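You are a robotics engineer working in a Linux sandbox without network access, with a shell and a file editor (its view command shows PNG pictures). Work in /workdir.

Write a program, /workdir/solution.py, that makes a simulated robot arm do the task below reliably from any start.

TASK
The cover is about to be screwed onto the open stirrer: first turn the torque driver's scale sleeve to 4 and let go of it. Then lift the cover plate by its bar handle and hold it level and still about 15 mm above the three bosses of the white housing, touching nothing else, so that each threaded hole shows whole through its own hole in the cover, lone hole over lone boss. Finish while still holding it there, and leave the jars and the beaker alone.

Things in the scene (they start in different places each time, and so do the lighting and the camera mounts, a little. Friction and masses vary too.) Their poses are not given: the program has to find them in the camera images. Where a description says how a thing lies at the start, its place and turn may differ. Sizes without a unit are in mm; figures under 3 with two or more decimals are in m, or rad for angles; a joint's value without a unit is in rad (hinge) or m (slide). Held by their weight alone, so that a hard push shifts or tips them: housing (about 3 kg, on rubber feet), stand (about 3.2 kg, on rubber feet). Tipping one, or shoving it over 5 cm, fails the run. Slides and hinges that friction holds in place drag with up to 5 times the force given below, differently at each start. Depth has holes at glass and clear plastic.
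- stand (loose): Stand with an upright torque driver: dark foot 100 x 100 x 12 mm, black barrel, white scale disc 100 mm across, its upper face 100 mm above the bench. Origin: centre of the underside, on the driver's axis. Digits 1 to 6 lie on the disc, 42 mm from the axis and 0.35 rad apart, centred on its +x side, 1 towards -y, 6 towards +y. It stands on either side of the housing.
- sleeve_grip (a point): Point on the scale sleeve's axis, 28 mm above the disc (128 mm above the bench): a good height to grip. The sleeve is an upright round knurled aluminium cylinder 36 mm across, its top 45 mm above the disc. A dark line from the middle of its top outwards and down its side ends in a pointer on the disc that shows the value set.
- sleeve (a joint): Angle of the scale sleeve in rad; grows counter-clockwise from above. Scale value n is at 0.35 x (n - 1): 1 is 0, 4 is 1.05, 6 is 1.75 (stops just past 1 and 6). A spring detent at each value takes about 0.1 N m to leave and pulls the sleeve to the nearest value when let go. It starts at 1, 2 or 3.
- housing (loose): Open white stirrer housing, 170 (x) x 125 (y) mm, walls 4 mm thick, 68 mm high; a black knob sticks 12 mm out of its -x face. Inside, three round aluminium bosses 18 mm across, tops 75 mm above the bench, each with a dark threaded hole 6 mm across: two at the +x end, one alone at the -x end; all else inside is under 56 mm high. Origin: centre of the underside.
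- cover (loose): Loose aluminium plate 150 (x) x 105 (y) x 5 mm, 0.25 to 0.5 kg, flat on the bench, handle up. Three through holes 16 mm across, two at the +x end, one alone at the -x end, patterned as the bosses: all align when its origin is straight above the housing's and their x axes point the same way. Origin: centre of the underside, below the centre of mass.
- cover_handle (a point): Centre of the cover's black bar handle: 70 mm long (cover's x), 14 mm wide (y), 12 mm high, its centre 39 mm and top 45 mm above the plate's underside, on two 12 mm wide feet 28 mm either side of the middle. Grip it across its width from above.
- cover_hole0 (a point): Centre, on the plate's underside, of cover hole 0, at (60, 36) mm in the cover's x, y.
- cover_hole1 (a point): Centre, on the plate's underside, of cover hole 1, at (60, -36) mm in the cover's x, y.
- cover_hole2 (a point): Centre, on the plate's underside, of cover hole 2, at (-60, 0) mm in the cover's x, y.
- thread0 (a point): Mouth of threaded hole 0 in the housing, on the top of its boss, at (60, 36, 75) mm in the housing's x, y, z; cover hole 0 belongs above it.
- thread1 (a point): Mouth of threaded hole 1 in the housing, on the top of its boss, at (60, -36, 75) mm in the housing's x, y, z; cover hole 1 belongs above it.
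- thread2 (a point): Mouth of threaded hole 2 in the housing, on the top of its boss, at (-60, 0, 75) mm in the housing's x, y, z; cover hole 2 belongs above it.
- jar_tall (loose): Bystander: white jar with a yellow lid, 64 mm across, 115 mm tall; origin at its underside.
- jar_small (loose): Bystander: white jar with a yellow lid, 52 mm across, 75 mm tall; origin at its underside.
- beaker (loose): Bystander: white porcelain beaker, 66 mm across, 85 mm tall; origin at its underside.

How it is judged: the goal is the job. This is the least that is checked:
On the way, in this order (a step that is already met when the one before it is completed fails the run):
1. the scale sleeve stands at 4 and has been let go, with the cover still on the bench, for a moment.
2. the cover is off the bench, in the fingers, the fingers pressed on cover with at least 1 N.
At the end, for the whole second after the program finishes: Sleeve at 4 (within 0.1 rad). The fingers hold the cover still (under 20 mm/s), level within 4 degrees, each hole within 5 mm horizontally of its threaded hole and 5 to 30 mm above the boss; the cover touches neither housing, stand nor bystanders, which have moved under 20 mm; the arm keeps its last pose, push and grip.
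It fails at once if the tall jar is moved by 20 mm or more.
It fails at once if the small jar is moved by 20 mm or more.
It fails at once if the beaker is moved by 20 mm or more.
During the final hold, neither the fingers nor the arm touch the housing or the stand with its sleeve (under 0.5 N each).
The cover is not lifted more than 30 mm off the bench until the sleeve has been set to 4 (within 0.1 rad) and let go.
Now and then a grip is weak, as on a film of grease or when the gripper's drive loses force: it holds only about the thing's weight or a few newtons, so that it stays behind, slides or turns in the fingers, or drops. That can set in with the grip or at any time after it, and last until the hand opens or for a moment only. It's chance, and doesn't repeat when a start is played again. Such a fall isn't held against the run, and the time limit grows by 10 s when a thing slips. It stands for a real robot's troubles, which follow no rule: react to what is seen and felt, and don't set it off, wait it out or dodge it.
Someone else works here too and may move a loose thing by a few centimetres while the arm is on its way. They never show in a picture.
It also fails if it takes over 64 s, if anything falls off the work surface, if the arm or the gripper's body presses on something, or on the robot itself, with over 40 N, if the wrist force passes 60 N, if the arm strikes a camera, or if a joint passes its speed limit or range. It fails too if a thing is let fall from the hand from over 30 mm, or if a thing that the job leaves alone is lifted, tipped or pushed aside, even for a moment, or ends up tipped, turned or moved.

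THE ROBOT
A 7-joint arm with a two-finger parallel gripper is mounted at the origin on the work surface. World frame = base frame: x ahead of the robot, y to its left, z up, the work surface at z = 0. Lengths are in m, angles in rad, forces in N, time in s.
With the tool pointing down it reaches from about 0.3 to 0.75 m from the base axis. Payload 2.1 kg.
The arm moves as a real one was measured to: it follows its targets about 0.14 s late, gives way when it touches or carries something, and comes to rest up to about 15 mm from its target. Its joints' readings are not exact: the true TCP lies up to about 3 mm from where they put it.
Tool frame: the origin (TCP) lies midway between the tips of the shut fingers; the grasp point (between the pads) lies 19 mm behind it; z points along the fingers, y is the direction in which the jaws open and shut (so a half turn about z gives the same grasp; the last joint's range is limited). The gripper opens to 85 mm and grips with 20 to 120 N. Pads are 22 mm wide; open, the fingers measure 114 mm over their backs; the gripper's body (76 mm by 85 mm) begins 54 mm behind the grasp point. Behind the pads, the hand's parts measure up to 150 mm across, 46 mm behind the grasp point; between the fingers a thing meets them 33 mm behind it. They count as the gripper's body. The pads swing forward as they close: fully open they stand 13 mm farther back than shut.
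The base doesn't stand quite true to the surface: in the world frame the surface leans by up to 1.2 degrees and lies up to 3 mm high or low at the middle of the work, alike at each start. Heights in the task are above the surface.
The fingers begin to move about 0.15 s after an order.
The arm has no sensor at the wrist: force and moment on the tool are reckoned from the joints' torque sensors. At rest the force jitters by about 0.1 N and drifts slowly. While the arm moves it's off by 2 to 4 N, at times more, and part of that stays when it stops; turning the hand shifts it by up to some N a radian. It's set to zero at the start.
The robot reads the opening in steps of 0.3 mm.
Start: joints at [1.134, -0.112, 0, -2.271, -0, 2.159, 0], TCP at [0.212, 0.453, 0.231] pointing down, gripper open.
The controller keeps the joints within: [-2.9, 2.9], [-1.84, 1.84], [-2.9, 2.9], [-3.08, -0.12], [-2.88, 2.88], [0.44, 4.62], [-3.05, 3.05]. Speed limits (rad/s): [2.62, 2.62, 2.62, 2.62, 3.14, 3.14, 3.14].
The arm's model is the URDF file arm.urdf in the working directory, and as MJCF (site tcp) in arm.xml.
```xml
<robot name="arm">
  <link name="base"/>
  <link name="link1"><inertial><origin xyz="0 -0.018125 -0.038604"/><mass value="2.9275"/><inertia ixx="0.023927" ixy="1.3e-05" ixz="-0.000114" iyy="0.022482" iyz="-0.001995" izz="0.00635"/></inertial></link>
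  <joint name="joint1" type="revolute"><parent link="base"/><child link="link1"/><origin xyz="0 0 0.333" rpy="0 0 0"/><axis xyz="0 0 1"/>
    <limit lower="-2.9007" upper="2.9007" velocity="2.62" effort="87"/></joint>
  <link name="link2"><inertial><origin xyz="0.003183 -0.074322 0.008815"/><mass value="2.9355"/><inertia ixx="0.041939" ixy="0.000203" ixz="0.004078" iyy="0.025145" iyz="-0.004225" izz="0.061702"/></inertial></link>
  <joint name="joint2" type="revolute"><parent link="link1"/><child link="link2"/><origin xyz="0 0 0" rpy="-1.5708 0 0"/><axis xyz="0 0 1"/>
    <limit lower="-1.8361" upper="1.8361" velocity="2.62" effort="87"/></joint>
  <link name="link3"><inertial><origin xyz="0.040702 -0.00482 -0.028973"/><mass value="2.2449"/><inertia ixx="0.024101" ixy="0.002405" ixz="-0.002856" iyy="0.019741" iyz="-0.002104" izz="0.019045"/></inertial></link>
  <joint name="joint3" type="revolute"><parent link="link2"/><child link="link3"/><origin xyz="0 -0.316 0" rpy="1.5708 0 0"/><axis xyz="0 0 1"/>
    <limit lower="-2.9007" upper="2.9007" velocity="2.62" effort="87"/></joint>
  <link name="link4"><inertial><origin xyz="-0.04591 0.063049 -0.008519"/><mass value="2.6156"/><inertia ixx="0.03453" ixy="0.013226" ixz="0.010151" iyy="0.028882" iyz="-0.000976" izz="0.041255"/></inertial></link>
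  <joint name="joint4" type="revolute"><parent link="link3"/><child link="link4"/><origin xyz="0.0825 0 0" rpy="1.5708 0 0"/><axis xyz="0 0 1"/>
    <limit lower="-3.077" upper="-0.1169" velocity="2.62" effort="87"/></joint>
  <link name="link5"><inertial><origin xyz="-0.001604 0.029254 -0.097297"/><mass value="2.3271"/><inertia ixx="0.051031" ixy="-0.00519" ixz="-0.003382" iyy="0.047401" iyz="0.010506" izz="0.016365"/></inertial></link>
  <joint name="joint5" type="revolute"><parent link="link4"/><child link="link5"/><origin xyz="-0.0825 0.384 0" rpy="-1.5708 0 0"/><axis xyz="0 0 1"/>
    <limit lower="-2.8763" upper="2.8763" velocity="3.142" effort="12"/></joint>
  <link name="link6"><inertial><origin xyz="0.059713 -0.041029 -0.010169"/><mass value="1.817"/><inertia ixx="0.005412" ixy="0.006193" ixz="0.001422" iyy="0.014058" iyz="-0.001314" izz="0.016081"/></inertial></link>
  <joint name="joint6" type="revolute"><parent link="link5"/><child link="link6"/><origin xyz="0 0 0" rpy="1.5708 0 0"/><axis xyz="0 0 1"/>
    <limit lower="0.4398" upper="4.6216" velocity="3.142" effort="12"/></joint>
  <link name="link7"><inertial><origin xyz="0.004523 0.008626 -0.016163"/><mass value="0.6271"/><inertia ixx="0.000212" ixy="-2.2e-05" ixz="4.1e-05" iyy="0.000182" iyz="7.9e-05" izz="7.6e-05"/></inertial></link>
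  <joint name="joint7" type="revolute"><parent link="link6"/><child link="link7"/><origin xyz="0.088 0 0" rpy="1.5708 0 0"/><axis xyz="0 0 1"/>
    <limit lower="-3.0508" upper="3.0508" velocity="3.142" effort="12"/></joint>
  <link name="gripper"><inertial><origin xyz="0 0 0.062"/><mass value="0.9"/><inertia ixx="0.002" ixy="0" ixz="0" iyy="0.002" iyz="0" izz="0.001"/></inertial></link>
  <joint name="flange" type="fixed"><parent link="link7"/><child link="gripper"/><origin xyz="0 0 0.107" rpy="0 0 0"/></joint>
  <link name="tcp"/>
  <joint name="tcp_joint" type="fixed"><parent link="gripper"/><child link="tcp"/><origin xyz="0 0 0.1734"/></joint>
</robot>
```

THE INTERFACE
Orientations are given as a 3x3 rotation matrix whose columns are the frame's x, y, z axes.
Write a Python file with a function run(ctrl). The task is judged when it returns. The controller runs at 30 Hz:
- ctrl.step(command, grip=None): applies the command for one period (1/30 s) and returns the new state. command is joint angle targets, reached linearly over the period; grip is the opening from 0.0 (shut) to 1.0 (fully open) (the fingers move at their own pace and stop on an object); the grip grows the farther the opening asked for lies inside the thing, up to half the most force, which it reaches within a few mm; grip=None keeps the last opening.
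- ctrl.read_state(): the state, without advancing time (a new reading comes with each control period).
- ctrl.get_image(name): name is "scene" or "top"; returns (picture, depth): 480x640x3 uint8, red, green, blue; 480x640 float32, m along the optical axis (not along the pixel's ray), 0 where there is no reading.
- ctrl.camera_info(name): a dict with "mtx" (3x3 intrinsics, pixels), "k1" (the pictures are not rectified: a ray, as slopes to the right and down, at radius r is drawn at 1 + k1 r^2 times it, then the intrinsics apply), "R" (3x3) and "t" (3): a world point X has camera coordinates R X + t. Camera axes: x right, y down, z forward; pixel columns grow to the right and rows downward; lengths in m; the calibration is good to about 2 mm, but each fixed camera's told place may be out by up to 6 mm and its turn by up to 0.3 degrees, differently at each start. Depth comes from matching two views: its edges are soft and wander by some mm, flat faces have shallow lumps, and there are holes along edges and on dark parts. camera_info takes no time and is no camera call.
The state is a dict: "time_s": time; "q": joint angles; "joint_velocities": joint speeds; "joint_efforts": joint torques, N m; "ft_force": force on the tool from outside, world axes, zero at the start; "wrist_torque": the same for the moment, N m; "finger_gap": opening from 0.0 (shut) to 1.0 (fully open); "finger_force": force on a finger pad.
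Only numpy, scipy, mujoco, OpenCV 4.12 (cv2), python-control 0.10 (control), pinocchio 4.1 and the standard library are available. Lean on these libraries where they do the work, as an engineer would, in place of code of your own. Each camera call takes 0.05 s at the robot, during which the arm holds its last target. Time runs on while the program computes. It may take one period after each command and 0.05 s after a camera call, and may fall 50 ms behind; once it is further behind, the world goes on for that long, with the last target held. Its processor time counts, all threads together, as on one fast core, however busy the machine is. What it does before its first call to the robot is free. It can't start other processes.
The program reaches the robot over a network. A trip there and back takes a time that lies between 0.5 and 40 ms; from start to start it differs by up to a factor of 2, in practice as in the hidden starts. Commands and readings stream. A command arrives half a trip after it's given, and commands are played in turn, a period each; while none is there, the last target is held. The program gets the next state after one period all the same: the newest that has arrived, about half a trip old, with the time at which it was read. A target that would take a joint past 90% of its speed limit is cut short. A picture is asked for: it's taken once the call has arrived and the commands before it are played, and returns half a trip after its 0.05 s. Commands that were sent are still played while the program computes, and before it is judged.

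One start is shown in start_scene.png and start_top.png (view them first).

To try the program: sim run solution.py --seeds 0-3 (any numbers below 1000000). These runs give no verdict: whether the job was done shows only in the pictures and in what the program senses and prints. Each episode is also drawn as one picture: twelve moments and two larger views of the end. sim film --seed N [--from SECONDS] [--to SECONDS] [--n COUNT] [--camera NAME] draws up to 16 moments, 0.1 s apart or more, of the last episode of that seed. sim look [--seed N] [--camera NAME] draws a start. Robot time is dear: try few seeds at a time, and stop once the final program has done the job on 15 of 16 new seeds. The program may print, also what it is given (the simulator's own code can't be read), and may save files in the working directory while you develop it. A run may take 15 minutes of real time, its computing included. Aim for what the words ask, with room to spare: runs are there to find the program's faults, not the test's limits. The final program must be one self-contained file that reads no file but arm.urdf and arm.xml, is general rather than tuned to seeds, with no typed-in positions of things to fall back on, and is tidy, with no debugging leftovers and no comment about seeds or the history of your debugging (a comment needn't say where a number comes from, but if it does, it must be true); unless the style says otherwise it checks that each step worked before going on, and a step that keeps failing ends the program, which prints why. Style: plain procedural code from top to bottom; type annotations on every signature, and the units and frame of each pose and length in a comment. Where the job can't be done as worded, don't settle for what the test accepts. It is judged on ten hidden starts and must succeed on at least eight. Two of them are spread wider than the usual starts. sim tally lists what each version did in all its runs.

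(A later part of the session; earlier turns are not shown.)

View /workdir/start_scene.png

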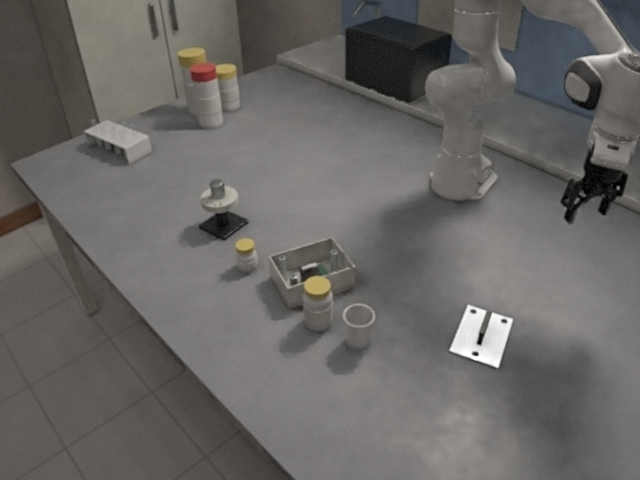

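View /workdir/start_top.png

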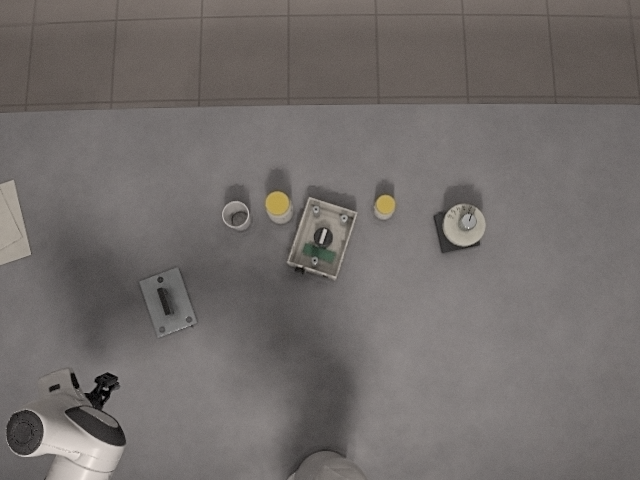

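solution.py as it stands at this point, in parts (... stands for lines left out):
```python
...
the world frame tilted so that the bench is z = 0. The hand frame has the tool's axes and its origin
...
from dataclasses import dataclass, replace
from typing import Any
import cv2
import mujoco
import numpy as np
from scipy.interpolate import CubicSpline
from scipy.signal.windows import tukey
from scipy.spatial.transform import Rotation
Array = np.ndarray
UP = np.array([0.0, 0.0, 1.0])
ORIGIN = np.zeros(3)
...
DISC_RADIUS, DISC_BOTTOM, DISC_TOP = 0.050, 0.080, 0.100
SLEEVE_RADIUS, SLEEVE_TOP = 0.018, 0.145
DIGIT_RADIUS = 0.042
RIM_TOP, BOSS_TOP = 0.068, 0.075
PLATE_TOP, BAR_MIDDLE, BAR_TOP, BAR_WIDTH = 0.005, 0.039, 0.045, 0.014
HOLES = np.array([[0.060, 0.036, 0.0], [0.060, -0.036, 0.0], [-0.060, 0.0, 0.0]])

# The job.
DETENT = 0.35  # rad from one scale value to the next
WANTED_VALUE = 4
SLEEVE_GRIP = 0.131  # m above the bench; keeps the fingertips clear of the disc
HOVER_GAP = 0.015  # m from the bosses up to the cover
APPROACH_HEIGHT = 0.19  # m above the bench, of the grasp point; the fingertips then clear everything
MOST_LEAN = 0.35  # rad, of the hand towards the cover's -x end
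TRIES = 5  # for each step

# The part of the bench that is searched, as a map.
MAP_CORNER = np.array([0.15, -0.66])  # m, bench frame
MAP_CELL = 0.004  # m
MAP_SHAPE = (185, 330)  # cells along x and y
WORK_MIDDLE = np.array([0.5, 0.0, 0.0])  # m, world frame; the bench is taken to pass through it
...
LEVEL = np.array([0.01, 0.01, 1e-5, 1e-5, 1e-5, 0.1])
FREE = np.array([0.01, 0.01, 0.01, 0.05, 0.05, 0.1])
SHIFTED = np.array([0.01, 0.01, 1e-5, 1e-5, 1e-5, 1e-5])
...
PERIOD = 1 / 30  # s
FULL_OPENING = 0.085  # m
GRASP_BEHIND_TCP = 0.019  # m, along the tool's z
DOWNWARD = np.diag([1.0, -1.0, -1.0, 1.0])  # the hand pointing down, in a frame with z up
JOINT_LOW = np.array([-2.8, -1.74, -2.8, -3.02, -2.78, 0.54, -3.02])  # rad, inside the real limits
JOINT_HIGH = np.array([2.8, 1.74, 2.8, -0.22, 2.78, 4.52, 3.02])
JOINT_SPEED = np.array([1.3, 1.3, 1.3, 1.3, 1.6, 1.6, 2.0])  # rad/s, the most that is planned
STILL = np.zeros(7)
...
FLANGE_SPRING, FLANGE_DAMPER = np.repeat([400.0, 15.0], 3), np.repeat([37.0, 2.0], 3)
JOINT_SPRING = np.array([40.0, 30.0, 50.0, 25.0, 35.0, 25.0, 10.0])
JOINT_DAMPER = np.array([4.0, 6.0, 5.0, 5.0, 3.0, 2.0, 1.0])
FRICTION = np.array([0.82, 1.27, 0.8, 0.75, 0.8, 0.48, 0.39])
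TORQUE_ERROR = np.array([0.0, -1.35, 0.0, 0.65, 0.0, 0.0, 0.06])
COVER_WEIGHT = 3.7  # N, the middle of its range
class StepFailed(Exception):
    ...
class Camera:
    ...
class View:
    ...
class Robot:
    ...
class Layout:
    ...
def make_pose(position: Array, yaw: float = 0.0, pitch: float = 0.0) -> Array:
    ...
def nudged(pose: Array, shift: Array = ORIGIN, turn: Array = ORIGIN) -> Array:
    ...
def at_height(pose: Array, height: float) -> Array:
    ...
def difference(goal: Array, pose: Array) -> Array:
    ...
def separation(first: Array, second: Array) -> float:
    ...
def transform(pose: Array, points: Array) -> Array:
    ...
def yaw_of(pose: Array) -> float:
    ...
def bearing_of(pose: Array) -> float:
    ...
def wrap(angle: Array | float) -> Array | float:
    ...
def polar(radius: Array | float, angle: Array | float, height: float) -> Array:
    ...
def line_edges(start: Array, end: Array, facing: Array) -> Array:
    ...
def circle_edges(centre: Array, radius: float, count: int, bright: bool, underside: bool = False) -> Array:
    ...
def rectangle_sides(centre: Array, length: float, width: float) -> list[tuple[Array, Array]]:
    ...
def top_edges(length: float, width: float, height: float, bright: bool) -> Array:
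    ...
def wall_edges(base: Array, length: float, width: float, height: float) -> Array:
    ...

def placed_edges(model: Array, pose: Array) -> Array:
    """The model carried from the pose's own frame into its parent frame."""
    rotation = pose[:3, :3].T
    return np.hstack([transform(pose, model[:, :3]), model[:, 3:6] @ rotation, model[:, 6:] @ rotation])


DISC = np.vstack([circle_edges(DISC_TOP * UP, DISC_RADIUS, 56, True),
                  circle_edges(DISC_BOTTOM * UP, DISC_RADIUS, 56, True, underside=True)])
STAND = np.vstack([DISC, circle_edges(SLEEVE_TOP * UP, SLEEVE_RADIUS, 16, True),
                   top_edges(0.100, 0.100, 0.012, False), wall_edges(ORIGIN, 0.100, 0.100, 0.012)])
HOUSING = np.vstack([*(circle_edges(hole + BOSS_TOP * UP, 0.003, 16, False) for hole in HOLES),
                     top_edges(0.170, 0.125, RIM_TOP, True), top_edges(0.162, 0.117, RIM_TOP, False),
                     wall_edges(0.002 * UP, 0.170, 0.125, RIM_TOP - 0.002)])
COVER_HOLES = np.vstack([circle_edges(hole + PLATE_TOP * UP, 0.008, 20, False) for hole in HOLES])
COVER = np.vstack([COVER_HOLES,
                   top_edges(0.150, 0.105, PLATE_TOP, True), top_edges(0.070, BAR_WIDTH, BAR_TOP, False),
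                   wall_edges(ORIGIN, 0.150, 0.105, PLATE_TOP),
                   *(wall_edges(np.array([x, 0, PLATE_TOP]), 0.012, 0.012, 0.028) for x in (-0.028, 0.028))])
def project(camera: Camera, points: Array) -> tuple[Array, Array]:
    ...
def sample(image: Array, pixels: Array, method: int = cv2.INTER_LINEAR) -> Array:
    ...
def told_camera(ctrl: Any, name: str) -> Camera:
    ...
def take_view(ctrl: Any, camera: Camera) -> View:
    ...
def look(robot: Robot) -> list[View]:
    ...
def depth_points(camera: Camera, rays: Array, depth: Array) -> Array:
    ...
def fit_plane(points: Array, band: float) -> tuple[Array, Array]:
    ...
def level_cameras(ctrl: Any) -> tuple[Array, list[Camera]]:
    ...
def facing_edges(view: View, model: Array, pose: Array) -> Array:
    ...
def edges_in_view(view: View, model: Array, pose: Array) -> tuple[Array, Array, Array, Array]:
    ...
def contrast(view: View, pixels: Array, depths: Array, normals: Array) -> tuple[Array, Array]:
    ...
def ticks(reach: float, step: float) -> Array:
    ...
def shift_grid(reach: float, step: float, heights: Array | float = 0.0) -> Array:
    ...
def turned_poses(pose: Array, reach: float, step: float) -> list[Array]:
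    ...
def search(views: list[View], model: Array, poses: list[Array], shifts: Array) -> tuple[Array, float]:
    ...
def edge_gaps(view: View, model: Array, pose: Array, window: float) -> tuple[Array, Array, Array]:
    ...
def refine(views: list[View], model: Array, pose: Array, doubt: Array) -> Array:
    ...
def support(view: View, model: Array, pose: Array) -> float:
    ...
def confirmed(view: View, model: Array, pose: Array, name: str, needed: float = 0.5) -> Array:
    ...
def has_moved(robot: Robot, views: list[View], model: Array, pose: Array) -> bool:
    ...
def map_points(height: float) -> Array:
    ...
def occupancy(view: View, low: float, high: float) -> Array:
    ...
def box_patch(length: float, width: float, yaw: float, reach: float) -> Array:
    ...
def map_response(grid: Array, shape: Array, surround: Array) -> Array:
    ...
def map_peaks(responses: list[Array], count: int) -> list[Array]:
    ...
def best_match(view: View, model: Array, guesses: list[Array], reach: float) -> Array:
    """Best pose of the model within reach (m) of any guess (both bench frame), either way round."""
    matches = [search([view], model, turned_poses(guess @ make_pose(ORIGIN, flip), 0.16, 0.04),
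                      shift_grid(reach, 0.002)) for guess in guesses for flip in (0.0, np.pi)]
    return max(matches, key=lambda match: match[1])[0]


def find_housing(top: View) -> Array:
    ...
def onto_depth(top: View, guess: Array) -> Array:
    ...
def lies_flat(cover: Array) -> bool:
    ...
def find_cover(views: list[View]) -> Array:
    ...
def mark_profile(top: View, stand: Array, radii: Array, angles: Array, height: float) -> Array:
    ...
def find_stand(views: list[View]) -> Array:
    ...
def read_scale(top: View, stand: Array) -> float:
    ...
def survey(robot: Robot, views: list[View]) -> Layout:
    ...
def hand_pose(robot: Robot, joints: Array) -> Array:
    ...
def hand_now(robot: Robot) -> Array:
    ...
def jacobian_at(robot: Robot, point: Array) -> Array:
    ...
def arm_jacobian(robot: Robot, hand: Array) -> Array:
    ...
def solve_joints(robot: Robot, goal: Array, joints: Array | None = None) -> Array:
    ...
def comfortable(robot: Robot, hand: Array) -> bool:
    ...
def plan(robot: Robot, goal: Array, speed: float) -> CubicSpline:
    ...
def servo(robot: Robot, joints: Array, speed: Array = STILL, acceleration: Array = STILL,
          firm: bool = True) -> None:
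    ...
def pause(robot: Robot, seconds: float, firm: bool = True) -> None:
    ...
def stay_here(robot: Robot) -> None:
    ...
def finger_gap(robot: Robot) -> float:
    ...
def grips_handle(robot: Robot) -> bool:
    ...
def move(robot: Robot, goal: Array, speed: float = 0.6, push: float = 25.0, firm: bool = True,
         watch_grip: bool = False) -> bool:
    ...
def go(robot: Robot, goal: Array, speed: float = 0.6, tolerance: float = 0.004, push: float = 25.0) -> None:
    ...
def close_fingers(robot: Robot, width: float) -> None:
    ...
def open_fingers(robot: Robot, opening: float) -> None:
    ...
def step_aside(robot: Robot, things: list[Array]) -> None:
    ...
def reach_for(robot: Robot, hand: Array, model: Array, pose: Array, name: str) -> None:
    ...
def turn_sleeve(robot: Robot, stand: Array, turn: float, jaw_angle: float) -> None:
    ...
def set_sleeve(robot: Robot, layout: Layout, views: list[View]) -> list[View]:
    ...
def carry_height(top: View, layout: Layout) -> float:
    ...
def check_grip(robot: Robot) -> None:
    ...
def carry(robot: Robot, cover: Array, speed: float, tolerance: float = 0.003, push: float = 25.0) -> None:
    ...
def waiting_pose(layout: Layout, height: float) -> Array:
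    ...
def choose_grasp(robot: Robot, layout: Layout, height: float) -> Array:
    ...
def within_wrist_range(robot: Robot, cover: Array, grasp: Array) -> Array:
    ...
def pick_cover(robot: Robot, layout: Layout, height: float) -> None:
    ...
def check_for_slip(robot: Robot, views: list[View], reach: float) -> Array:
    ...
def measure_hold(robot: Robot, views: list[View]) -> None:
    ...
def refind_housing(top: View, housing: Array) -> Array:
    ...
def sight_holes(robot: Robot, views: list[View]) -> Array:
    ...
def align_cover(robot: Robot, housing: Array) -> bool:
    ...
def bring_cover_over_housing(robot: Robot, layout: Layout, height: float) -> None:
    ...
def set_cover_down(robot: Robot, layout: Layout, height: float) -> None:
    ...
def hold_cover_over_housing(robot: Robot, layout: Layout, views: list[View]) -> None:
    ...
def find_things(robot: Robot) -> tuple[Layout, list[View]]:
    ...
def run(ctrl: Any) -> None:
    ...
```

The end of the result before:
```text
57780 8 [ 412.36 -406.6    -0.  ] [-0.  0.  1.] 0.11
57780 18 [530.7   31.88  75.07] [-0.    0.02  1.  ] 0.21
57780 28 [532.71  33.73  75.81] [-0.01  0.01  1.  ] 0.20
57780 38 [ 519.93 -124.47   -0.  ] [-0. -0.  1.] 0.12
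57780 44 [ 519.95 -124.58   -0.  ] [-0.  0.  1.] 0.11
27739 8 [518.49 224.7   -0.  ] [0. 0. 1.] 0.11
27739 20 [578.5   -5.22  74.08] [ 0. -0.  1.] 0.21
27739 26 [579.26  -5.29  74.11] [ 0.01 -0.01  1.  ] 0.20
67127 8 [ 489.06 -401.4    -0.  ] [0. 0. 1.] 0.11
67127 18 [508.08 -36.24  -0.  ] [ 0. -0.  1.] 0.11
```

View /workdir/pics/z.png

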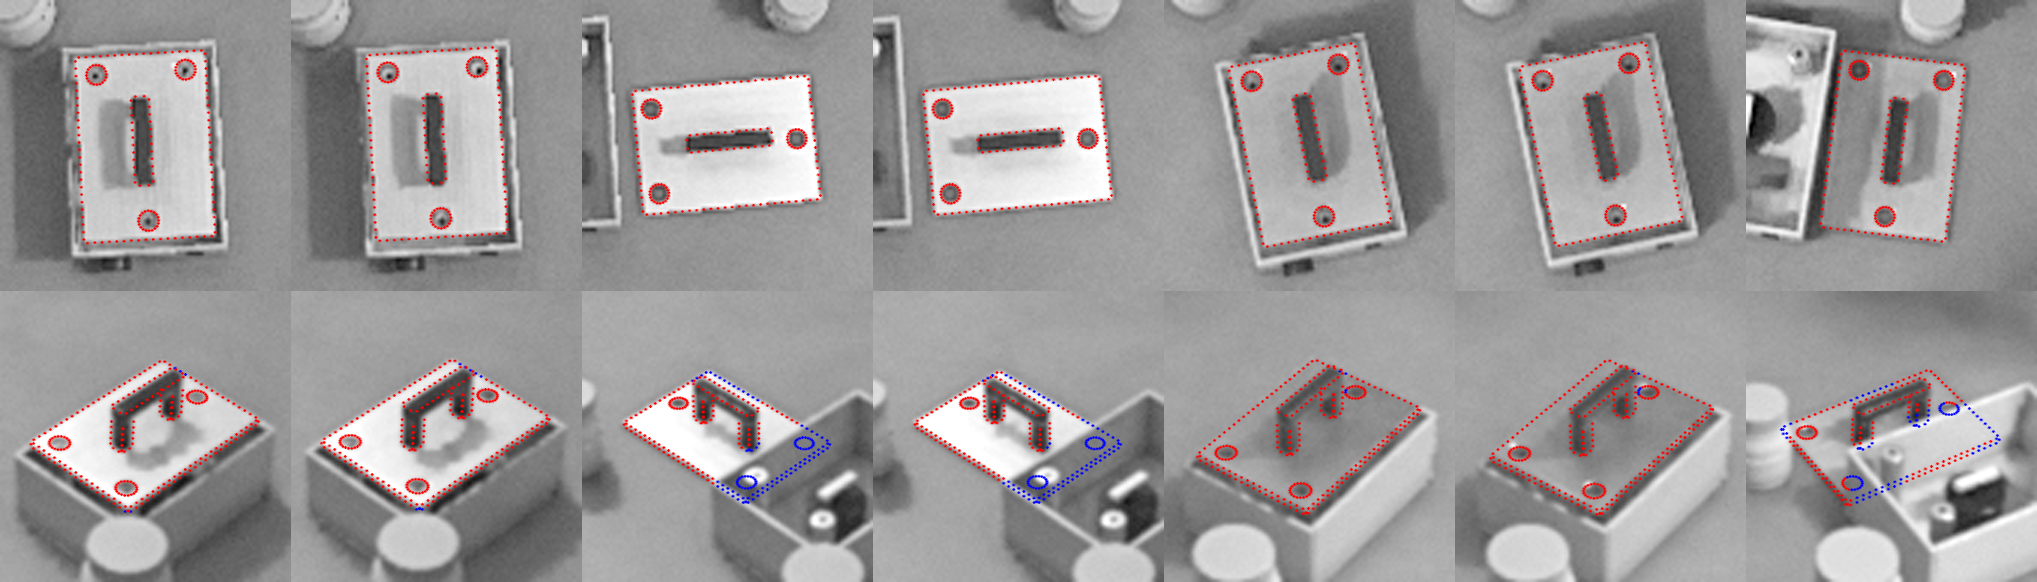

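```bash
cd /workdir; awk 'length>120{print FILENAME": "FNR}' solution.py; wc -l solution.py; sed -n '/^# -* moving the arm/,$p' solution.py
```

```text
1055 solution.py
# ---------------------------------------------------------------- moving the arm

def hand_pose(robot: Robot, joints: Array) -> Array:
    """Hand pose (bench frame) at these joint angles (rad)."""
    robot.data.qpos[:] = joints
    mujoco.mj_kinematics(robot.model, robot.data)
    tcp = robot.data.site("tcp")
    pose = np.eye(4)
    pose[:3, :3] = tcp.xmat.reshape(3, 3)
    pose[:3, 3] = tcp.xpos - GRASP_BEHIND_TCP * pose[:3, 2]
    return np.linalg.inv(robot.bench) @ pose


def hand_now(robot: Robot) -> Array:
    """Hand pose (bench frame) by the newest joint readings."""
    return hand_pose(robot, robot.ctrl.read_state()["q"])


def jacobian_at(robot: Robot, point: Array) -> Array:
    """World-frame Jacobian of a point (m, world frame) on the hand, at the joints last given to hand_pose."""
    jacobian = np.zeros((6, 7))
    mujoco.mj_comPos(robot.model, robot.data)
    mujoco.mj_jac(robot.model, robot.data, jacobian[:3], jacobian[3:], point, robot.model.body("gripper").id)
    return jacobian


def arm_jacobian(robot: Robot, hand: Array) -> Array:
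    """World-frame Jacobian of the hand (bench frame), as last returned by hand_pose, without the third joint."""
    return np.delete(jacobian_at(robot, transform(robot.bench, hand[:3, 3])), 2, axis=1)


def solve_joints(robot: Robot, goal: Array, joints: Array | None = None) -> Array:
    """Joint angles (rad), regardless of limits, for a hand pose (bench frame): near the given ones, or else
    in the usual posture. The third joint stays at zero, which keeps the elbow upright."""
    if joints is None:
        joints = np.array([bearing_of(goal), 0.2, 0.0, -2.2, 0.0, 2.4, bearing_of(goal) - yaw_of(goal)])
    joints = joints * [1, 1, 0, 1, 1, 1, 1]
    for _ in range(50):
        hand = hand_pose(robot, joints)
        error = difference(robot.bench @ goal, robot.bench @ hand)
        if np.abs(error).max() < 1e-5:
            return joints
        step = np.insert(np.linalg.solve(arm_jacobian(robot, hand), error), 2, 0.0)
        joints = joints + step / max(1.0, np.abs(step).max() / 0.2)
    raise StepFailed(f"the hand cannot reach {goal[:3, 3].round(3)}")


def comfortable(robot: Robot, hand: Array) -> bool:
    """Whether the arm reaches a hand pose (bench frame) neither stretched, folded up nor near a singularity."""
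    try:
        joints = solve_joints(robot, hand)
    except StepFailed:
        return False
    return bool(-2.95 < joints[3] < -0.9 and np.linalg.det(arm_jacobian(robot, hand_pose(robot, joints))) < -0.007)


def plan(robot: Robot, goal: Array, speed: float) -> CubicSpline:
    """Joint angles (rad) over time (s) that take the hand to goal (bench frame) on an arc about the base at
    up to speed (m/s), turning it the way round that the last joint allows."""
    start = hand_pose(robot, robot.path[-1])
    radii = np.array([np.linalg.norm(pose[:2, 3]) for pose in (start, goal)])  # m from the base axis
    bearings = np.array([bearing_of(start), bearing_of(goal)])
    rough_turn = robot.path[-1][6] - wrap(solve_joints(robot, goal)[6]) + bearings[1] - bearings[0]
    turn = rough_turn + wrap(yaw_of(goal) - yaw_of(start) - rough_turn)
    lean = difference(nudged(goal, turn=-turn * UP), start)[3:]
    distance = np.linalg.norm(goal[:3, 3] - start[:3, 3])
    count = 2 + int(distance / 0.05 + abs(turn) / 0.2)
    knots = [robot.path[-1]]
    for share in np.linspace(0, 1, count + 1)[1:]:
        pose = nudged(nudged(start, turn=share * lean), turn=share * turn * UP)
        blend = np.array([1 - share, share])
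        pose[:3, 3] = polar(blend @ radii, blend @ bearings, blend @ [start[2, 3], goal[2, 3]])
        knots.append(solve_joints(robot, pose, knots[-1]))
    if (knots[1:] < JOINT_LOW).any() or (knots[1:] > JOINT_HIGH).any():
        raise StepFailed(f"the way to {goal[:3, 3].round(3)} passes a joint's limit")
    legs = np.maximum((np.abs(np.diff(knots, axis=0)) / JOINT_SPEED).max(axis=1), distance / count / speed + 1e-6)
    marks = np.r_[0, np.cumsum(legs)]  # s to each knot at full speed
    duration = max(marks[-1] + min(0.7, 0.3 + marks[-1]), 0.3 + 1.6 * np.sqrt(distance))
    pace = tukey(int(duration / PERIOD) + 1, 2 * (1 - marks[-1] / duration))
    progress = np.cumsum(pace) - pace / 2
    route = CubicSpline(marks, knots)(marks[-1] * progress / progress[-1])
    return CubicSpline(np.arange(len(route)) * PERIOD, route, bc_type="clamped")


def servo(robot: Robot, joints: Array, speed: Array = STILL, acceleration: Array = STILL,
          firm: bool = True) -> None:
    """Run one period towards the planned joint angles (rad), speeds and accelerations. The target sent leads
    them by what the soft arm needs against damping, inertia, friction and load. If firm, it also corrects
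    the arm's error; if not, the arm gives way to what it grips."""
    due = 0.4 * robot.path[0] + 0.6 * robot.path[1]  # where the plan was when the state was read
    error = np.clip(due - robot.state["q"], -0.02, 0.02) * firm
    hand_pose(robot, joints)
    flange = jacobian_at(robot, robot.data.body("gripper").xpos)
    spring = flange.T * FLANGE_SPRING @ flange + np.diag(JOINT_SPRING)
    damper = flange.T * FLANGE_DAMPER @ flange + np.diag(JOINT_DAMPER)
    inertial = np.zeros(7)
    mujoco.mj_crb(robot.model, robot.data)
    mujoco.mj_mulM(robot.model, robot.data, inertial, acceleration)
    if np.abs(speed).max() < 0.15:
        robot.trim = np.clip(robot.trim + 2.0 * PERIOD * spring @ error,
                             TORQUE_ERROR - 2 * FRICTION, TORQUE_ERROR + 2 * FRICTION)
    friction = 0.8 * FRICTION * np.clip(speed / 0.01 + error / 0.0015, -1, 1)
    torque = damper @ speed + inertial + friction + robot.trim
    if robot.hold is not None:
        torque += COVER_WEIGHT * jacobian_at(robot, robot.data.site("tcp").xpos)[2]
    target = np.clip(joints + 0.5 * error + np.linalg.solve(spring, torque), JOINT_LOW - 0.02, JOINT_HIGH + 0.02)
    robot.state = robot.ctrl.step(target, robot.opening / FULL_OPENING)
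    robot.path = [*robot.path[1:], joints]


def pause(robot: Robot, seconds: float, firm: bool = True) -> None:
    """Stay at the planned pose for a while."""
    for _ in range(round(seconds / PERIOD)):
        servo(robot, robot.path[-1], firm=firm)


def stay_here(robot: Robot) -> None:
    """Plan on from where the arm is, so that it stops pushing."""
    robot.path = [np.array(robot.state["q"])] * 3


def finger_gap(robot: Robot) -> float:
    """Distance (m) between the pads."""
    return robot.state["finger_gap"] * FULL_OPENING


def grips_handle(robot: Robot) -> bool:
    """Whether the fingers press firmly on something as wide as the cover's handle."""
    return abs(finger_gap(robot) - BAR_WIDTH) < 0.004 and robot.state["finger_force"] > 35


def move(robot: Robot, goal: Array, speed: float = 0.6, push: float = 25.0, firm: bool = True,
         watch_grip: bool = False) -> bool:
    """Move the hand to goal (bench frame) at up to speed (m/s). Stop short and return False if the force on
    it changes by push (N). With watch_grip, brake and fail if the grip on the cover gives out."""
    route = plan(robot, goal, speed)
    force = np.array(robot.state["ft_force"])
    for time in route.x[1:]:
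        servo(robot, route(time), route(time, 1), route(time, 2), firm)
        if np.linalg.norm(robot.state["ft_force"] - force) > push:
            stay_here(robot)
            pause(robot, 0.2, firm=False)
            return False
        if watch_grip and not grips_handle(robot):
            for pace in np.linspace(0.9, 0, 10):
                time = min(time + pace * PERIOD, route.x[-1])
                servo(robot, route(time), pace * route(time, 1))
            raise StepFailed("the grip on the cover gave out")
    return True


def go(robot: Robot, goal: Array, speed: float = 0.6, tolerance: float = 0.004, push: float = 25.0) -> None:
    """Move the hand to goal (bench frame) at up to speed (m/s) without meeting a force of push (N), and let
    it come to rest within tolerance (m) of it."""
    if not move(robot, goal, speed, push, watch_grip=robot.hold is not None):
        raise StepFailed("the hand met something on its way")
    for _ in range(round(1.0 / PERIOD)):
        before = hand_now(robot)
        servo(robot, robot.path[-1])
        hand = hand_now(robot)
        if separation(goal, hand) < tolerance and separation(before, hand) < 0.15 * tolerance:
            return
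    if separation(goal, hand) > tolerance + 0.005:
        raise StepFailed("the hand is held back from its goal")


def close_fingers(robot: Robot, width: float) -> None:
    """Close slowly on a thing of this width (m), letting the hand centre itself on it."""
    for opening in np.arange(width + 0.024, width - 0.008, -0.0013):
        robot.opening = opening
        servo(robot, robot.path[-1], firm=False)
    robot.opening = 0.0
    pause(robot, 0.35, firm=False)
    stay_here(robot)


def open_fingers(robot: Robot, opening: float) -> None:
    """Let go, opening the fingers to this width (m)."""
    stay_here(robot)
    robot.opening, robot.hold = opening, None
    pause(robot, 0.5, firm=False)


def step_aside(robot: Robot, things: list[Array]) -> None:
    """Lift the empty hand and park it where the top camera sees past it to the things (bench frame)."""
    hand = hand_pose(robot, robot.path[-1])
    if hand[2, 3] < APPROACH_HEIGHT - 0.01:
        move(robot, at_height(hand, APPROACH_HEIGHT))
    bearings = ticks(1.2, 0.05)
    clearance = np.min([np.abs(bearings - bearing_of(thing)) for thing in things], axis=0)
    bearing = bearings[(np.minimum(clearance, 0.55) - 0.12 * np.abs(bearings - bearing_of(hand))).argmax()]
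    yaw = bearing - np.clip(robot.path[-1][6], -2.5, 2.5)  # spares the last joint a long turn
    go(robot, make_pose(polar(0.33, bearing, 0.25), yaw) @ DOWNWARD, tolerance=0.01)


# ---------------------------------------------------------------- the sleeve

def reach_for(robot: Robot, hand: Array, model: Array, pose: Array, name: str) -> None:
    """Bring the hand over a thing, then down the thing's z axis to the hand pose, checking at both stops that
    the thing is still at its own pose (both bench frame)."""
    above = nudged(hand, pose[:3, 2] / pose[2, 2] * (APPROACH_HEIGHT - hand[2, 3]))
    stops = [(above, 0.6, 0.004, 25.0), (hand, 0.2, 0.0015, 9.0)]
    for goal, speed, tolerance, push in stops:  # bench frame, m/s, m, N
        go(robot, goal, speed, tolerance, push)
        if has_moved(robot, look(robot), model, pose):
            raise StepFailed(f"the {name} has been moved")


def turn_sleeve(robot: Robot, stand: Array, turn: float, jaw_angle: float) -> None:
    """Grip the sleeve of the stand (bench frame), turn it by turn (rad) and let go; halfway through, the
    hand's heading is jaw_angle (rad) off the stand's bearing."""
    grasp = make_pose(stand[:3, 3] + SLEEVE_GRIP * UP, bearing_of(stand) + jaw_angle - turn / 2) @ DOWNWARD
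    robot.opening = 0.075
    reach_for(robot, grasp, STAND, stand, "stand")
    close_fingers(robot, 2 * SLEEVE_RADIUS)
    try:
        if abs(finger_gap(robot) - 2 * SLEEVE_RADIUS) > 0.004:
            raise StepFailed("the fingers did not close on the sleeve")
        grasp = make_pose(hand_now(robot)[:3, 3], yaw_of(hand_now(robot)) + turn) @ DOWNWARD
        if not move(robot, grasp, push=12.0, firm=False):
            raise StepFailed("turning the sleeve pushed on the stand")
        pause(robot, 0.2, firm=False)
    finally:
        open_fingers(robot, 0.075)


def set_sleeve(robot: Robot, layout: Layout, views: list[View]) -> list[View]:
    """Turn the sleeve until the top camera reads the wanted value; return the views that showed it."""
    for attempt in range(TRIES + 1):
        try:
            layout.stand = find_stand(views)
            value = round(read_scale(views[0], layout.stand))
            print(f"The sleeve stands at {value}.")
            if value == WANTED_VALUE and attempt > 0:  # it never starts there: such a reading needs a second look
                return views
            if attempt == TRIES:
                break
            if value != WANTED_VALUE:
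                turn_sleeve(robot, layout.stand, (WANTED_VALUE - value) * DETENT, attempt // 2 * np.pi / 2)
        except StepFailed as failure:
            print(f"Sleeve, try {attempt + 1}: {failure}.")
        step_aside(robot, [layout.stand, layout.cover])
        views = look(robot)
    raise StepFailed(f"the sleeve was not seen at {WANTED_VALUE} after {TRIES} tries")


# ---------------------------------------------------------------- the cover

def carry_height(top: View, layout: Layout) -> float:
    """Height (m, bench frame) at which the cover's underside clears all that stands near its way."""
    points = depth_points(top.camera, top.camera.rays[::2, ::2], top.depth[::2, ::2])
    points = points[(points[:, 2] > BOSS_TOP) & (points[:, 2] < SLEEVE_TOP + 0.01)]
    way = np.linspace(layout.cover_spot[:2, 3], layout.housing[:2, 3], 15)
    near = (np.linalg.norm(points[:, None, :2] - way, axis=2) < 0.14).any(axis=1)
    heights = np.sort(np.r_[np.full(10, BOSS_TOP + 0.01), points[near, 2]])
    return float(heights[-10] + 0.035)  # the tenth highest, so that stray readings don't count


def check_grip(robot: Robot) -> None:
    """Fail unless the fingers press on the cover's handle."""
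    robot.state = robot.ctrl.read_state()
    if not grips_handle(robot):
        raise StepFailed("the fingers have no firm grip on the cover's handle")


def carry(robot: Robot, cover: Array, speed: float, tolerance: float = 0.003, push: float = 25.0) -> None:
    """Bring the held cover to a pose (bench frame); speed (m/s), tolerance (m) and push (N) as for go."""
    check_grip(robot)
    go(robot, cover @ np.linalg.inv(robot.hold), speed, tolerance, push)
    check_grip(robot)


def waiting_pose(layout: Layout, height: float) -> Array:
    """Cover pose (bench frame) at height (m) above its own spot, already heading as the housing does."""
    return make_pose(layout.cover_spot[:3, 3] + height * UP, yaw_of(layout.housing))


def choose_grasp(robot: Robot, layout: Layout, height: float) -> Array:
    """The hand on the handle, in the cover's frame, leaning as far as is comfortable for the arm all the way
    to the housing with the cover carried at height (m above the bench)."""
    way = [layout.cover, at_height(layout.cover, APPROACH_HEIGHT - BAR_MIDDLE), waiting_pose(layout, height),
           make_pose(layout.cover_spot[:3, 3] + height * UP, bearing_of(layout.cover_spot)),
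           at_height(layout.housing, height), at_height(layout.housing, BOSS_TOP + HOVER_GAP)]
    for lean in np.linspace(MOST_LEAN, 0, 8):
        grasp = make_pose(BAR_MIDDLE * UP, pitch=-lean) @ DOWNWARD
        if all(comfortable(robot, cover @ grasp) for cover in way):
            break
    return grasp


def within_wrist_range(robot: Robot, cover: Array, grasp: Array) -> Array:
    """The cover's pose (bench frame), turned by a few degrees if the last joint could not otherwise give the
    grasp (cover's frame). Fingers that close on the handle turn the cover by as much."""
    for _ in range(3):
        needed = wrap(solve_joints(robot, cover @ grasp)[6])
        cover = cover @ make_pose(ORIGIN, 0.8 * (needed - np.clip(needed, -2.97, 2.97)))
    return cover


def pick_cover(robot: Robot, layout: Layout, height: float) -> None:
    """Grip the cover's handle and lift its underside to height (m) above the bench."""
    grasp = choose_grasp(robot, layout, height)
    gripped = within_wrist_range(robot, layout.cover, grasp)
    robot.opening = 0.05
    reach_for(robot, gripped @ grasp, COVER, layout.cover, "cover")
    close_fingers(robot, BAR_WIDTH)
    robot.hold = np.linalg.inv(hand_now(robot)) @ gripped
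    robot.hold[:3, :3] = grasp[:3, :3].T  # the pads square the handle better than the cameras could measure
    carry(robot, at_height(gripped, height), 0.3, tolerance=0.01)


def check_for_slip(robot: Robot, views: list[View], reach: float) -> Array:
    """Fail if the views show that the cover has slid or swung between the pads. Otherwise return its pose
    (bench frame), looked for within reach (m) along the bench of where it is believed to be."""
    hand = hand_now(robot)
    believed = hand @ robot.hold
    firm, firm_score = search(views, COVER, [believed], shift_grid(reach, 0.0015))
    swung = [hand @ make_pose(ORIGIN, pitch=angle) @ robot.hold for angle in ticks(0.3, 0.06)]
    slid, slid_score = search(views, COVER, swung, shift_grid(0.015, 0.003, np.arange(-0.024, 0.013, 0.003)))
    seen = refine(views, COVER, slid if slid_score > 1.12 * firm_score else firm, FREE)
    change = difference(seen, believed)
    if abs(change[2]) > 0.0055 or abs(change[3:] @ hand[:3, 1]) > 0.04:
        robot.hold = np.linalg.inv(hand) @ seen
        raise StepFailed("the cover has slipped in the fingers")
    firm = nudged(firm, 0.5 * change[2] * UP)  # arm and cameras tell the height about equally well
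    return confirmed(views[1], COVER, refine(views, COVER, firm, SHIFTED), "held cover", 0.3)


def measure_hold(robot: Robot, views: list[View]) -> None:
    """Measure how the cover sits in the hand while it hangs over bare bench, which may be the brighter."""
    cover = check_for_slip(robot, [replace(view, signed=False) for view in views], 0.018)
    robot.hold = np.linalg.inv(hand_now(robot)) @ cover


def refind_housing(top: View, housing: Array) -> Array:
    """The housing's pose, a few centimetres at most from where it was (both bench frame)."""
    housing, _ = search([top], HOUSING, turned_poses(housing, 0.36, 0.04), shift_grid(0.06, 0.003))
    return confirmed(top, HOUSING, refine([top], HOUSING, housing, LEVEL), "housing")


def sight_holes(robot: Robot, views: list[View]) -> Array:
    """Pose (bench frame) of the cover held just over the bosses. From above, the plate's edges merge with the
    housing's rim there, so the holes have the last word unless the wrist hides them."""
    cover = check_for_slip(robot, views, 0.006)
    by_holes, _ = search(views[:1], COVER_HOLES, [cover], shift_grid(0.004, 0.001))
    by_holes = refine(views[:1], COVER_HOLES, by_holes, SHIFTED)
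    return by_holes if support(views[0], COVER_HOLES, by_holes) > 0.4 else cover


def align_cover(robot: Robot, housing: Array) -> bool:
    """Lower the cover over the bosses and correct it until its holes are seen over theirs. Return False if
    the housing is no longer at its pose (bench frame)."""
    goal = at_height(housing, BOSS_TOP + HOVER_GAP)
    for allowed in (0.0015, 0.0015, 0.002, 0.0025, 0.0025):  # m
        carry(robot, goal, 0.15, tolerance=0.001, push=9.0)
        pause(robot, 0.1, firm=False)
        views = look(robot)
        if has_moved(robot, views, HOUSING, housing):
            return False
        cover = sight_holes(robot, views)
        robot.hold = np.linalg.inv(hand_now(robot)) @ cover
        misses = transform(cover, HOLES) - transform(goal, HOLES)  # m, bench frame
        aside, gap = np.linalg.norm(misses[:, :2], axis=1).max(), cover[2, 3] - BOSS_TOP  # m
        print(f"The holes are up to {aside * 1000:.1f} mm off, {gap * 1000:.1f} mm above the bosses.")
        if aside < allowed and np.abs(misses[:, 2]).max() < 0.003:
            check_grip(robot)
            return True
    raise StepFailed("the cover does not settle over the bosses")


def bring_cover_over_housing(robot: Robot, layout: Layout, height: float) -> None:
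    """Carry the cover at height (m above the bench) to the housing and align it. From above the cover's own
    spot the housing is in view, so the cover goes back there whenever the housing has been moved."""
    for _ in range(TRIES):
        carry(robot, waiting_pose(layout, height), 0.4)
        views = look(robot)
        measure_hold(robot, views)
        layout.housing = refind_housing(views[0], layout.housing)
        carry(robot, at_height(layout.housing, height), 0.4)
        views = look(robot)
        if not has_moved(robot, views, HOUSING, layout.housing):
            check_for_slip(robot, views, 0.006)
            if align_cover(robot, layout.housing):
                return
            carry(robot, at_height(layout.housing, height), 0.3, tolerance=0.01)
        print("The housing has been moved.")
    raise StepFailed("the housing keeps moving")


def set_cover_down(robot: Robot, layout: Layout, height: float) -> None:
    """Lay the cover, if it is still between the fingers, on the bosses when it is over them and else on its
    spot, by way of height (m above the bench); then open the fingers."""
    cover, grasp = hand_now(robot) @ robot.hold, np.linalg.inv(robot.hold)
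    if separation(at_height(cover, 0.0), layout.housing) < 0.03:
        rest = at_height(layout.housing, BOSS_TOP)
    else:
        ways_round = [layout.cover_spot @ make_pose(ORIGIN, flip) for flip in (0.0, np.pi)]
        rest = min(ways_round, key=lambda pose: (not comfortable(robot, pose @ grasp), separation(pose, cover)))
        rest = within_wrist_range(robot, rest, grasp)
    way = [(nudged(rest, -0.004 * UP), 0.15, 10.0)]  # cover pose, speed (m/s), push (N)
    if separation(at_height(cover, rest[2, 3]), rest) > 0.03:
        way[:0] = [(at_height(pose, height), 0.4, 25.0) for pose in (cover, rest)]
    for pose, speed, push in way:
        if finger_gap(robot) > BAR_WIDTH / 2:
            move(robot, pose @ grasp, speed, push)
    open_fingers(robot, 0.05)


def hold_cover_over_housing(robot: Robot, layout: Layout, views: list[View]) -> None:
    """Fetch the cover and hold it over the bosses; after a slip or a drop, take it up afresh."""
    height = SLEEVE_TOP
    for attempt in range(TRIES):
        try:
            layout.cover = find_cover(views)
            if lies_flat(layout.cover):
                layout.cover_spot = layout.cover
            height = carry_height(views[0], layout)
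            pick_cover(robot, layout, height)
            bring_cover_over_housing(robot, layout, height)
            return
        except StepFailed as failure:
            print(f"Cover, try {attempt + 1}: {failure}.")
        last_held = hand_now(robot)
        if robot.hold is not None:
            set_cover_down(robot, layout, height)
        step_aside(robot, [layout.cover_spot, last_held, hand_now(robot)])
        views = look(robot)
    raise StepFailed(f"the cover was not brought over the bosses in {TRIES} tries")


# ---------------------------------------------------------------- the job

def find_things(robot: Robot) -> tuple[Layout, list[View]]:
    """Survey the bench, moving the arm if it may be hiding something; return the layout and its views."""
    for attempt in range(TRIES):
        views = look(robot)
        try:
            return survey(robot, views), views
        except StepFailed as failure:
            print(f"Survey, try {attempt + 1}: {failure}.")
        step_aside(robot, [hand_now(robot)])
    raise StepFailed(f"not all things were found in {TRIES} tries")


def run(ctrl: Any) -> None:
    """Do the whole job, or print why it was given up."""
    cv2.setNumThreads(1)
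    model = mujoco.MjModel.from_xml_path("arm.xml")
    bench, cameras = level_cameras(ctrl)
    state = ctrl.read_state()
    robot = Robot(ctrl, model, mujoco.MjData(model), bench, cameras, state, [np.array(state["q"])] * 3,
                  TORQUE_ERROR.copy())
    try:
        layout, views = find_things(robot)
        views = set_sleeve(robot, layout, views)
        hold_cover_over_housing(robot, layout, views)
        print("Done: the cover is held over the bosses.")
    except StepFailed as failure:
        print(f"Given up: {failure}.")
```

```bash
cd /workdir; python3 - <<'E'
exec(open('/workdir/dev/ed.py').read())
between("def set_cover_down","    for pose, speed, push in way",'''def set_cover_down(robot: Robot, layout: Layout, height: float) -> None:
    """If the cover is still between the fingers, lower it onto the bosses or where it was picked up when it is
    over either, and else take it to its spot by way of height (m above the bench). Then open the fingers."""
    cover, grasp = hand_now(robot) @ robot.hold, np.linalg.inv(robot.hold)
    below = [rest for rest in (at_height(layout.housing, BOSS_TOP), layout.cover)
             if separation(at_height(cover, rest[2, 3]), rest) < 0.03]
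    ways_round = [layout.cover_spot @ make_pose(ORIGIN, flip) for flip in (0.0, np.pi)]
    efforts = [separation(pose, cover) if comfortable(robot, pose @ grasp) else np.inf for pose in ways_round]
    rest = within_wrist_range(robot, below[0] if below else ways_round[np.argmin(efforts)], grasp)
    way = [] if below else [(at_height(pose, height), 0.4, 25.0) for pose in (cover, rest)]
    way.append((nudged(rest, -0.004 * UP), 0.15, 10.0))  # cover pose (bench frame), speed (m/s), push (N)
''')
rep("    return max(matches, key=lambda match: match[1])[0]","    return matches[np.argmax([score for _, score in matches])][0]")
rep("    height = SLEEVE_TOP\n","")
rep("DISC = np.vstack(","# Sizes in m, each model in its thing's own frame.\nDISC = np.vstack(")
rep("    robot.opening = 0.075\n","    robot.opening = SLEEVE_OPENING\n"); rep("open_fingers(robot, 0.075)","open_fingers(robot, SLEEVE_OPENING)")
rep("    robot.opening = 0.05\n","    robot.opening = HANDLE_OPENING\n"); rep("open_fingers(robot, 0.05)","open_fingers(robot, HANDLE_OPENING)")
rep("HOVER_GAP = ","SLEEVE_OPENING, HANDLE_OPENING = 0.075, 0.050  # m between the pads before each grip\nHOVER_GAP = ")
rep("    if abs(change[2]) > 0.0055 or abs(change[3:] @ hand[:3, 1]) > 0.04:","    if abs(change[2]) > 0.0055 or abs(change[3:] @ hand[:3, 1]) > 0.04:  # m in height, rad about the jaws' axis")
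rep('''["finger_force"] > 35''','''["finger_force"] > 35  # m, N''')
rep("    for opening in np.arange(width + 0.024, width - 0.008, -0.0013):","    for opening in np.arange(width + 0.024, width - 0.008, -0.0013):  # m")
rep("    bearings = ticks(1.2, 0.05)","    bearings = ticks(1.2, 0.05)  # rad, bench frame")
save()
E
awk 'length>120{print FILENAME": "FNR}' solution.py; grep -n lambda solution.py; sim run solution.py --seeds 1000-1007
```

```text
seed 1000: ran (26.53 s, 1.38 s of it while the program computed)
  peaks (forces smoothed over 0.04 s; joint_speed as a share of its limit): {'wrist_N': 5.85, 'joint_speed': 0.65}; upsets: ['stand was moved 30 mm at 1.4 s']
  printed:
    The sleeve stands at 1.
    Sleeve, try 1: the stand has been moved.
    The sleeve stands at 1.
    The sleeve stands at 4.
    The holes are up to 1.2 mm off, 15.1 mm above the bosses.
    Done: the cover is held over the bosses.
seed 1001: ran (26.16 s, 1.6 s of it while the program computed)
  peaks (forces smoothed over 0.04 s; joint_speed as a share of its limit): {'wrist_N': 5.5, 'joint_speed': 0.64}; upsets: ['stand was moved 31 mm at 2.4 s']
  printed:
    The sleeve stands at 2.
    Sleeve, try 1: the stand has been moved.
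    The sleeve stands at 2.
    The sleeve stands at 4.
    The holes are up to 2.4 mm off, 15.6 mm above the bosses.
    The holes are up to 0.2 mm off, 15.2 mm above the bosses.
    Done: the cover is held over the bosses.
seed 1002: ran (23.54 s, 1.36 s of it while the program computed)
  peaks (forces smoothed over 0.04 s; joint_speed as a share of its limit): {'wrist_N': 5.0, 'joint_speed': 0.66}
  printed:
    The sleeve stands at 3.
    The sleeve stands at 4.
    The holes are up to 1.2 mm off, 15.8 mm above the bosses.
    Done: the cover is held over the bosses.
seed 1003: ran (22.98 s, 1.4 s of it while the program computed)
  peaks (forces smoothed over 0.04 s; joint_speed as a share of its limit): {'wrist_N': 6.55, 'joint_speed': 0.64}; upsets: ['stand was moved 34 mm at 1.2 s']
  printed:
    The sleeve stands at 3.
    Sleeve, try 1: the stand has been moved.
    The sleeve stands at 3.
    The sleeve stands at 4.
    The holes are up to 1.1 mm off, 15.6 mm above the bosses.
    Done: the cover is held over the bosses.
seed 1004: ran (25.42 s, 1.57 s of it while the program computed)
  peaks (forces smoothed over 0.04 s; joint_speed as a share of its limit): {'wrist_N': 4.88, 'joint_speed': 0.65}; upsets: ['stand was moved 32 mm at 2.3 s']
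  printed:
    The sleeve stands at 3.
    Sleeve, try 1: the stand has been moved.
    The sleeve stands at 3.
    The sleeve stands at 4.
    The holes are up to 2.4 mm off, 15.5 mm above the bosses.
    The holes are up to 0.7 mm off, 15.5 mm above the bosses.
    Done: the cover is held over the bosses.
seed 1005: ran (20.15 s, 1.39 s of it while the program computed)
  peaks (forces smoothed over 0.04 s; joint_speed as a share of its limit): {'wrist_N': 6.38, 'joint_speed': 0.64}
  printed:
    The sleeve stands at 3.
    The sleeve stands at 4.
    The holes are up to 0.6 mm off, 15.4 mm above the bosses.
    Done: the cover is held over the bosses.
seed 1006: ran (25.03 s, 1.38 s of it while the program computed)
  peaks (forces smoothed over 0.04 s; joint_speed as a share of its limit): {'wrist_N': 4.59, 'joint_speed': 0.64}; upsets: ['stand was moved 27 mm at 2.4 s']
  printed:
    The sleeve stands at 2.
    Sleeve, try 1: the stand has been moved.
    The sleeve stands at 2.
    The sleeve stands at 4.
    The holes are up to 1.2 mm off, 15.2 mm above the bosses.
    Done: the cover is held over the bosses.
seed 1007: ran (26.73 s, 1.62 s of it while the program computed)
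  peaks (forces smoothed over 0.04 s; joint_speed as a share of its limit): {'wrist_N': 5.6, 'joint_speed': 0.66}; upsets: ['stand was moved 19 mm at 1.4 s']
  printed:
    The sleeve stands at 3.
    Sleeve, try 1: the stand has been moved.
    The sleeve stands at 3.
    The sleeve stands at 4.
    The holes are up to 1.6 mm off, 13.8 mm above the bosses.
    The holes are up to 1.0 mm off, 13.9 mm above the bosses.
    Done: the cover is held over the bosses.
seed 1000 drawn, picture: /workdir/pics/film_88_1000.png
seed 1001 drawn, picture: /workdir/pics/film_88_1001.png
seed 1002 drawn, picture: /workdir/pics/film_88_1002.png
seed 1003 drawn, picture: /workdir/pics/film_88_1003.png
seed 1004 drawn, picture: /workdir/pics/film_88_1004.png
seed 1005 drawn, picture: /workdir/pics/film_88_1005.png
seed 1006 drawn, picture: /workdir/pics/film_88_1006.png
seed 1007 drawn, picture: /workdir/pics/film_88_1007.png
8 run
```

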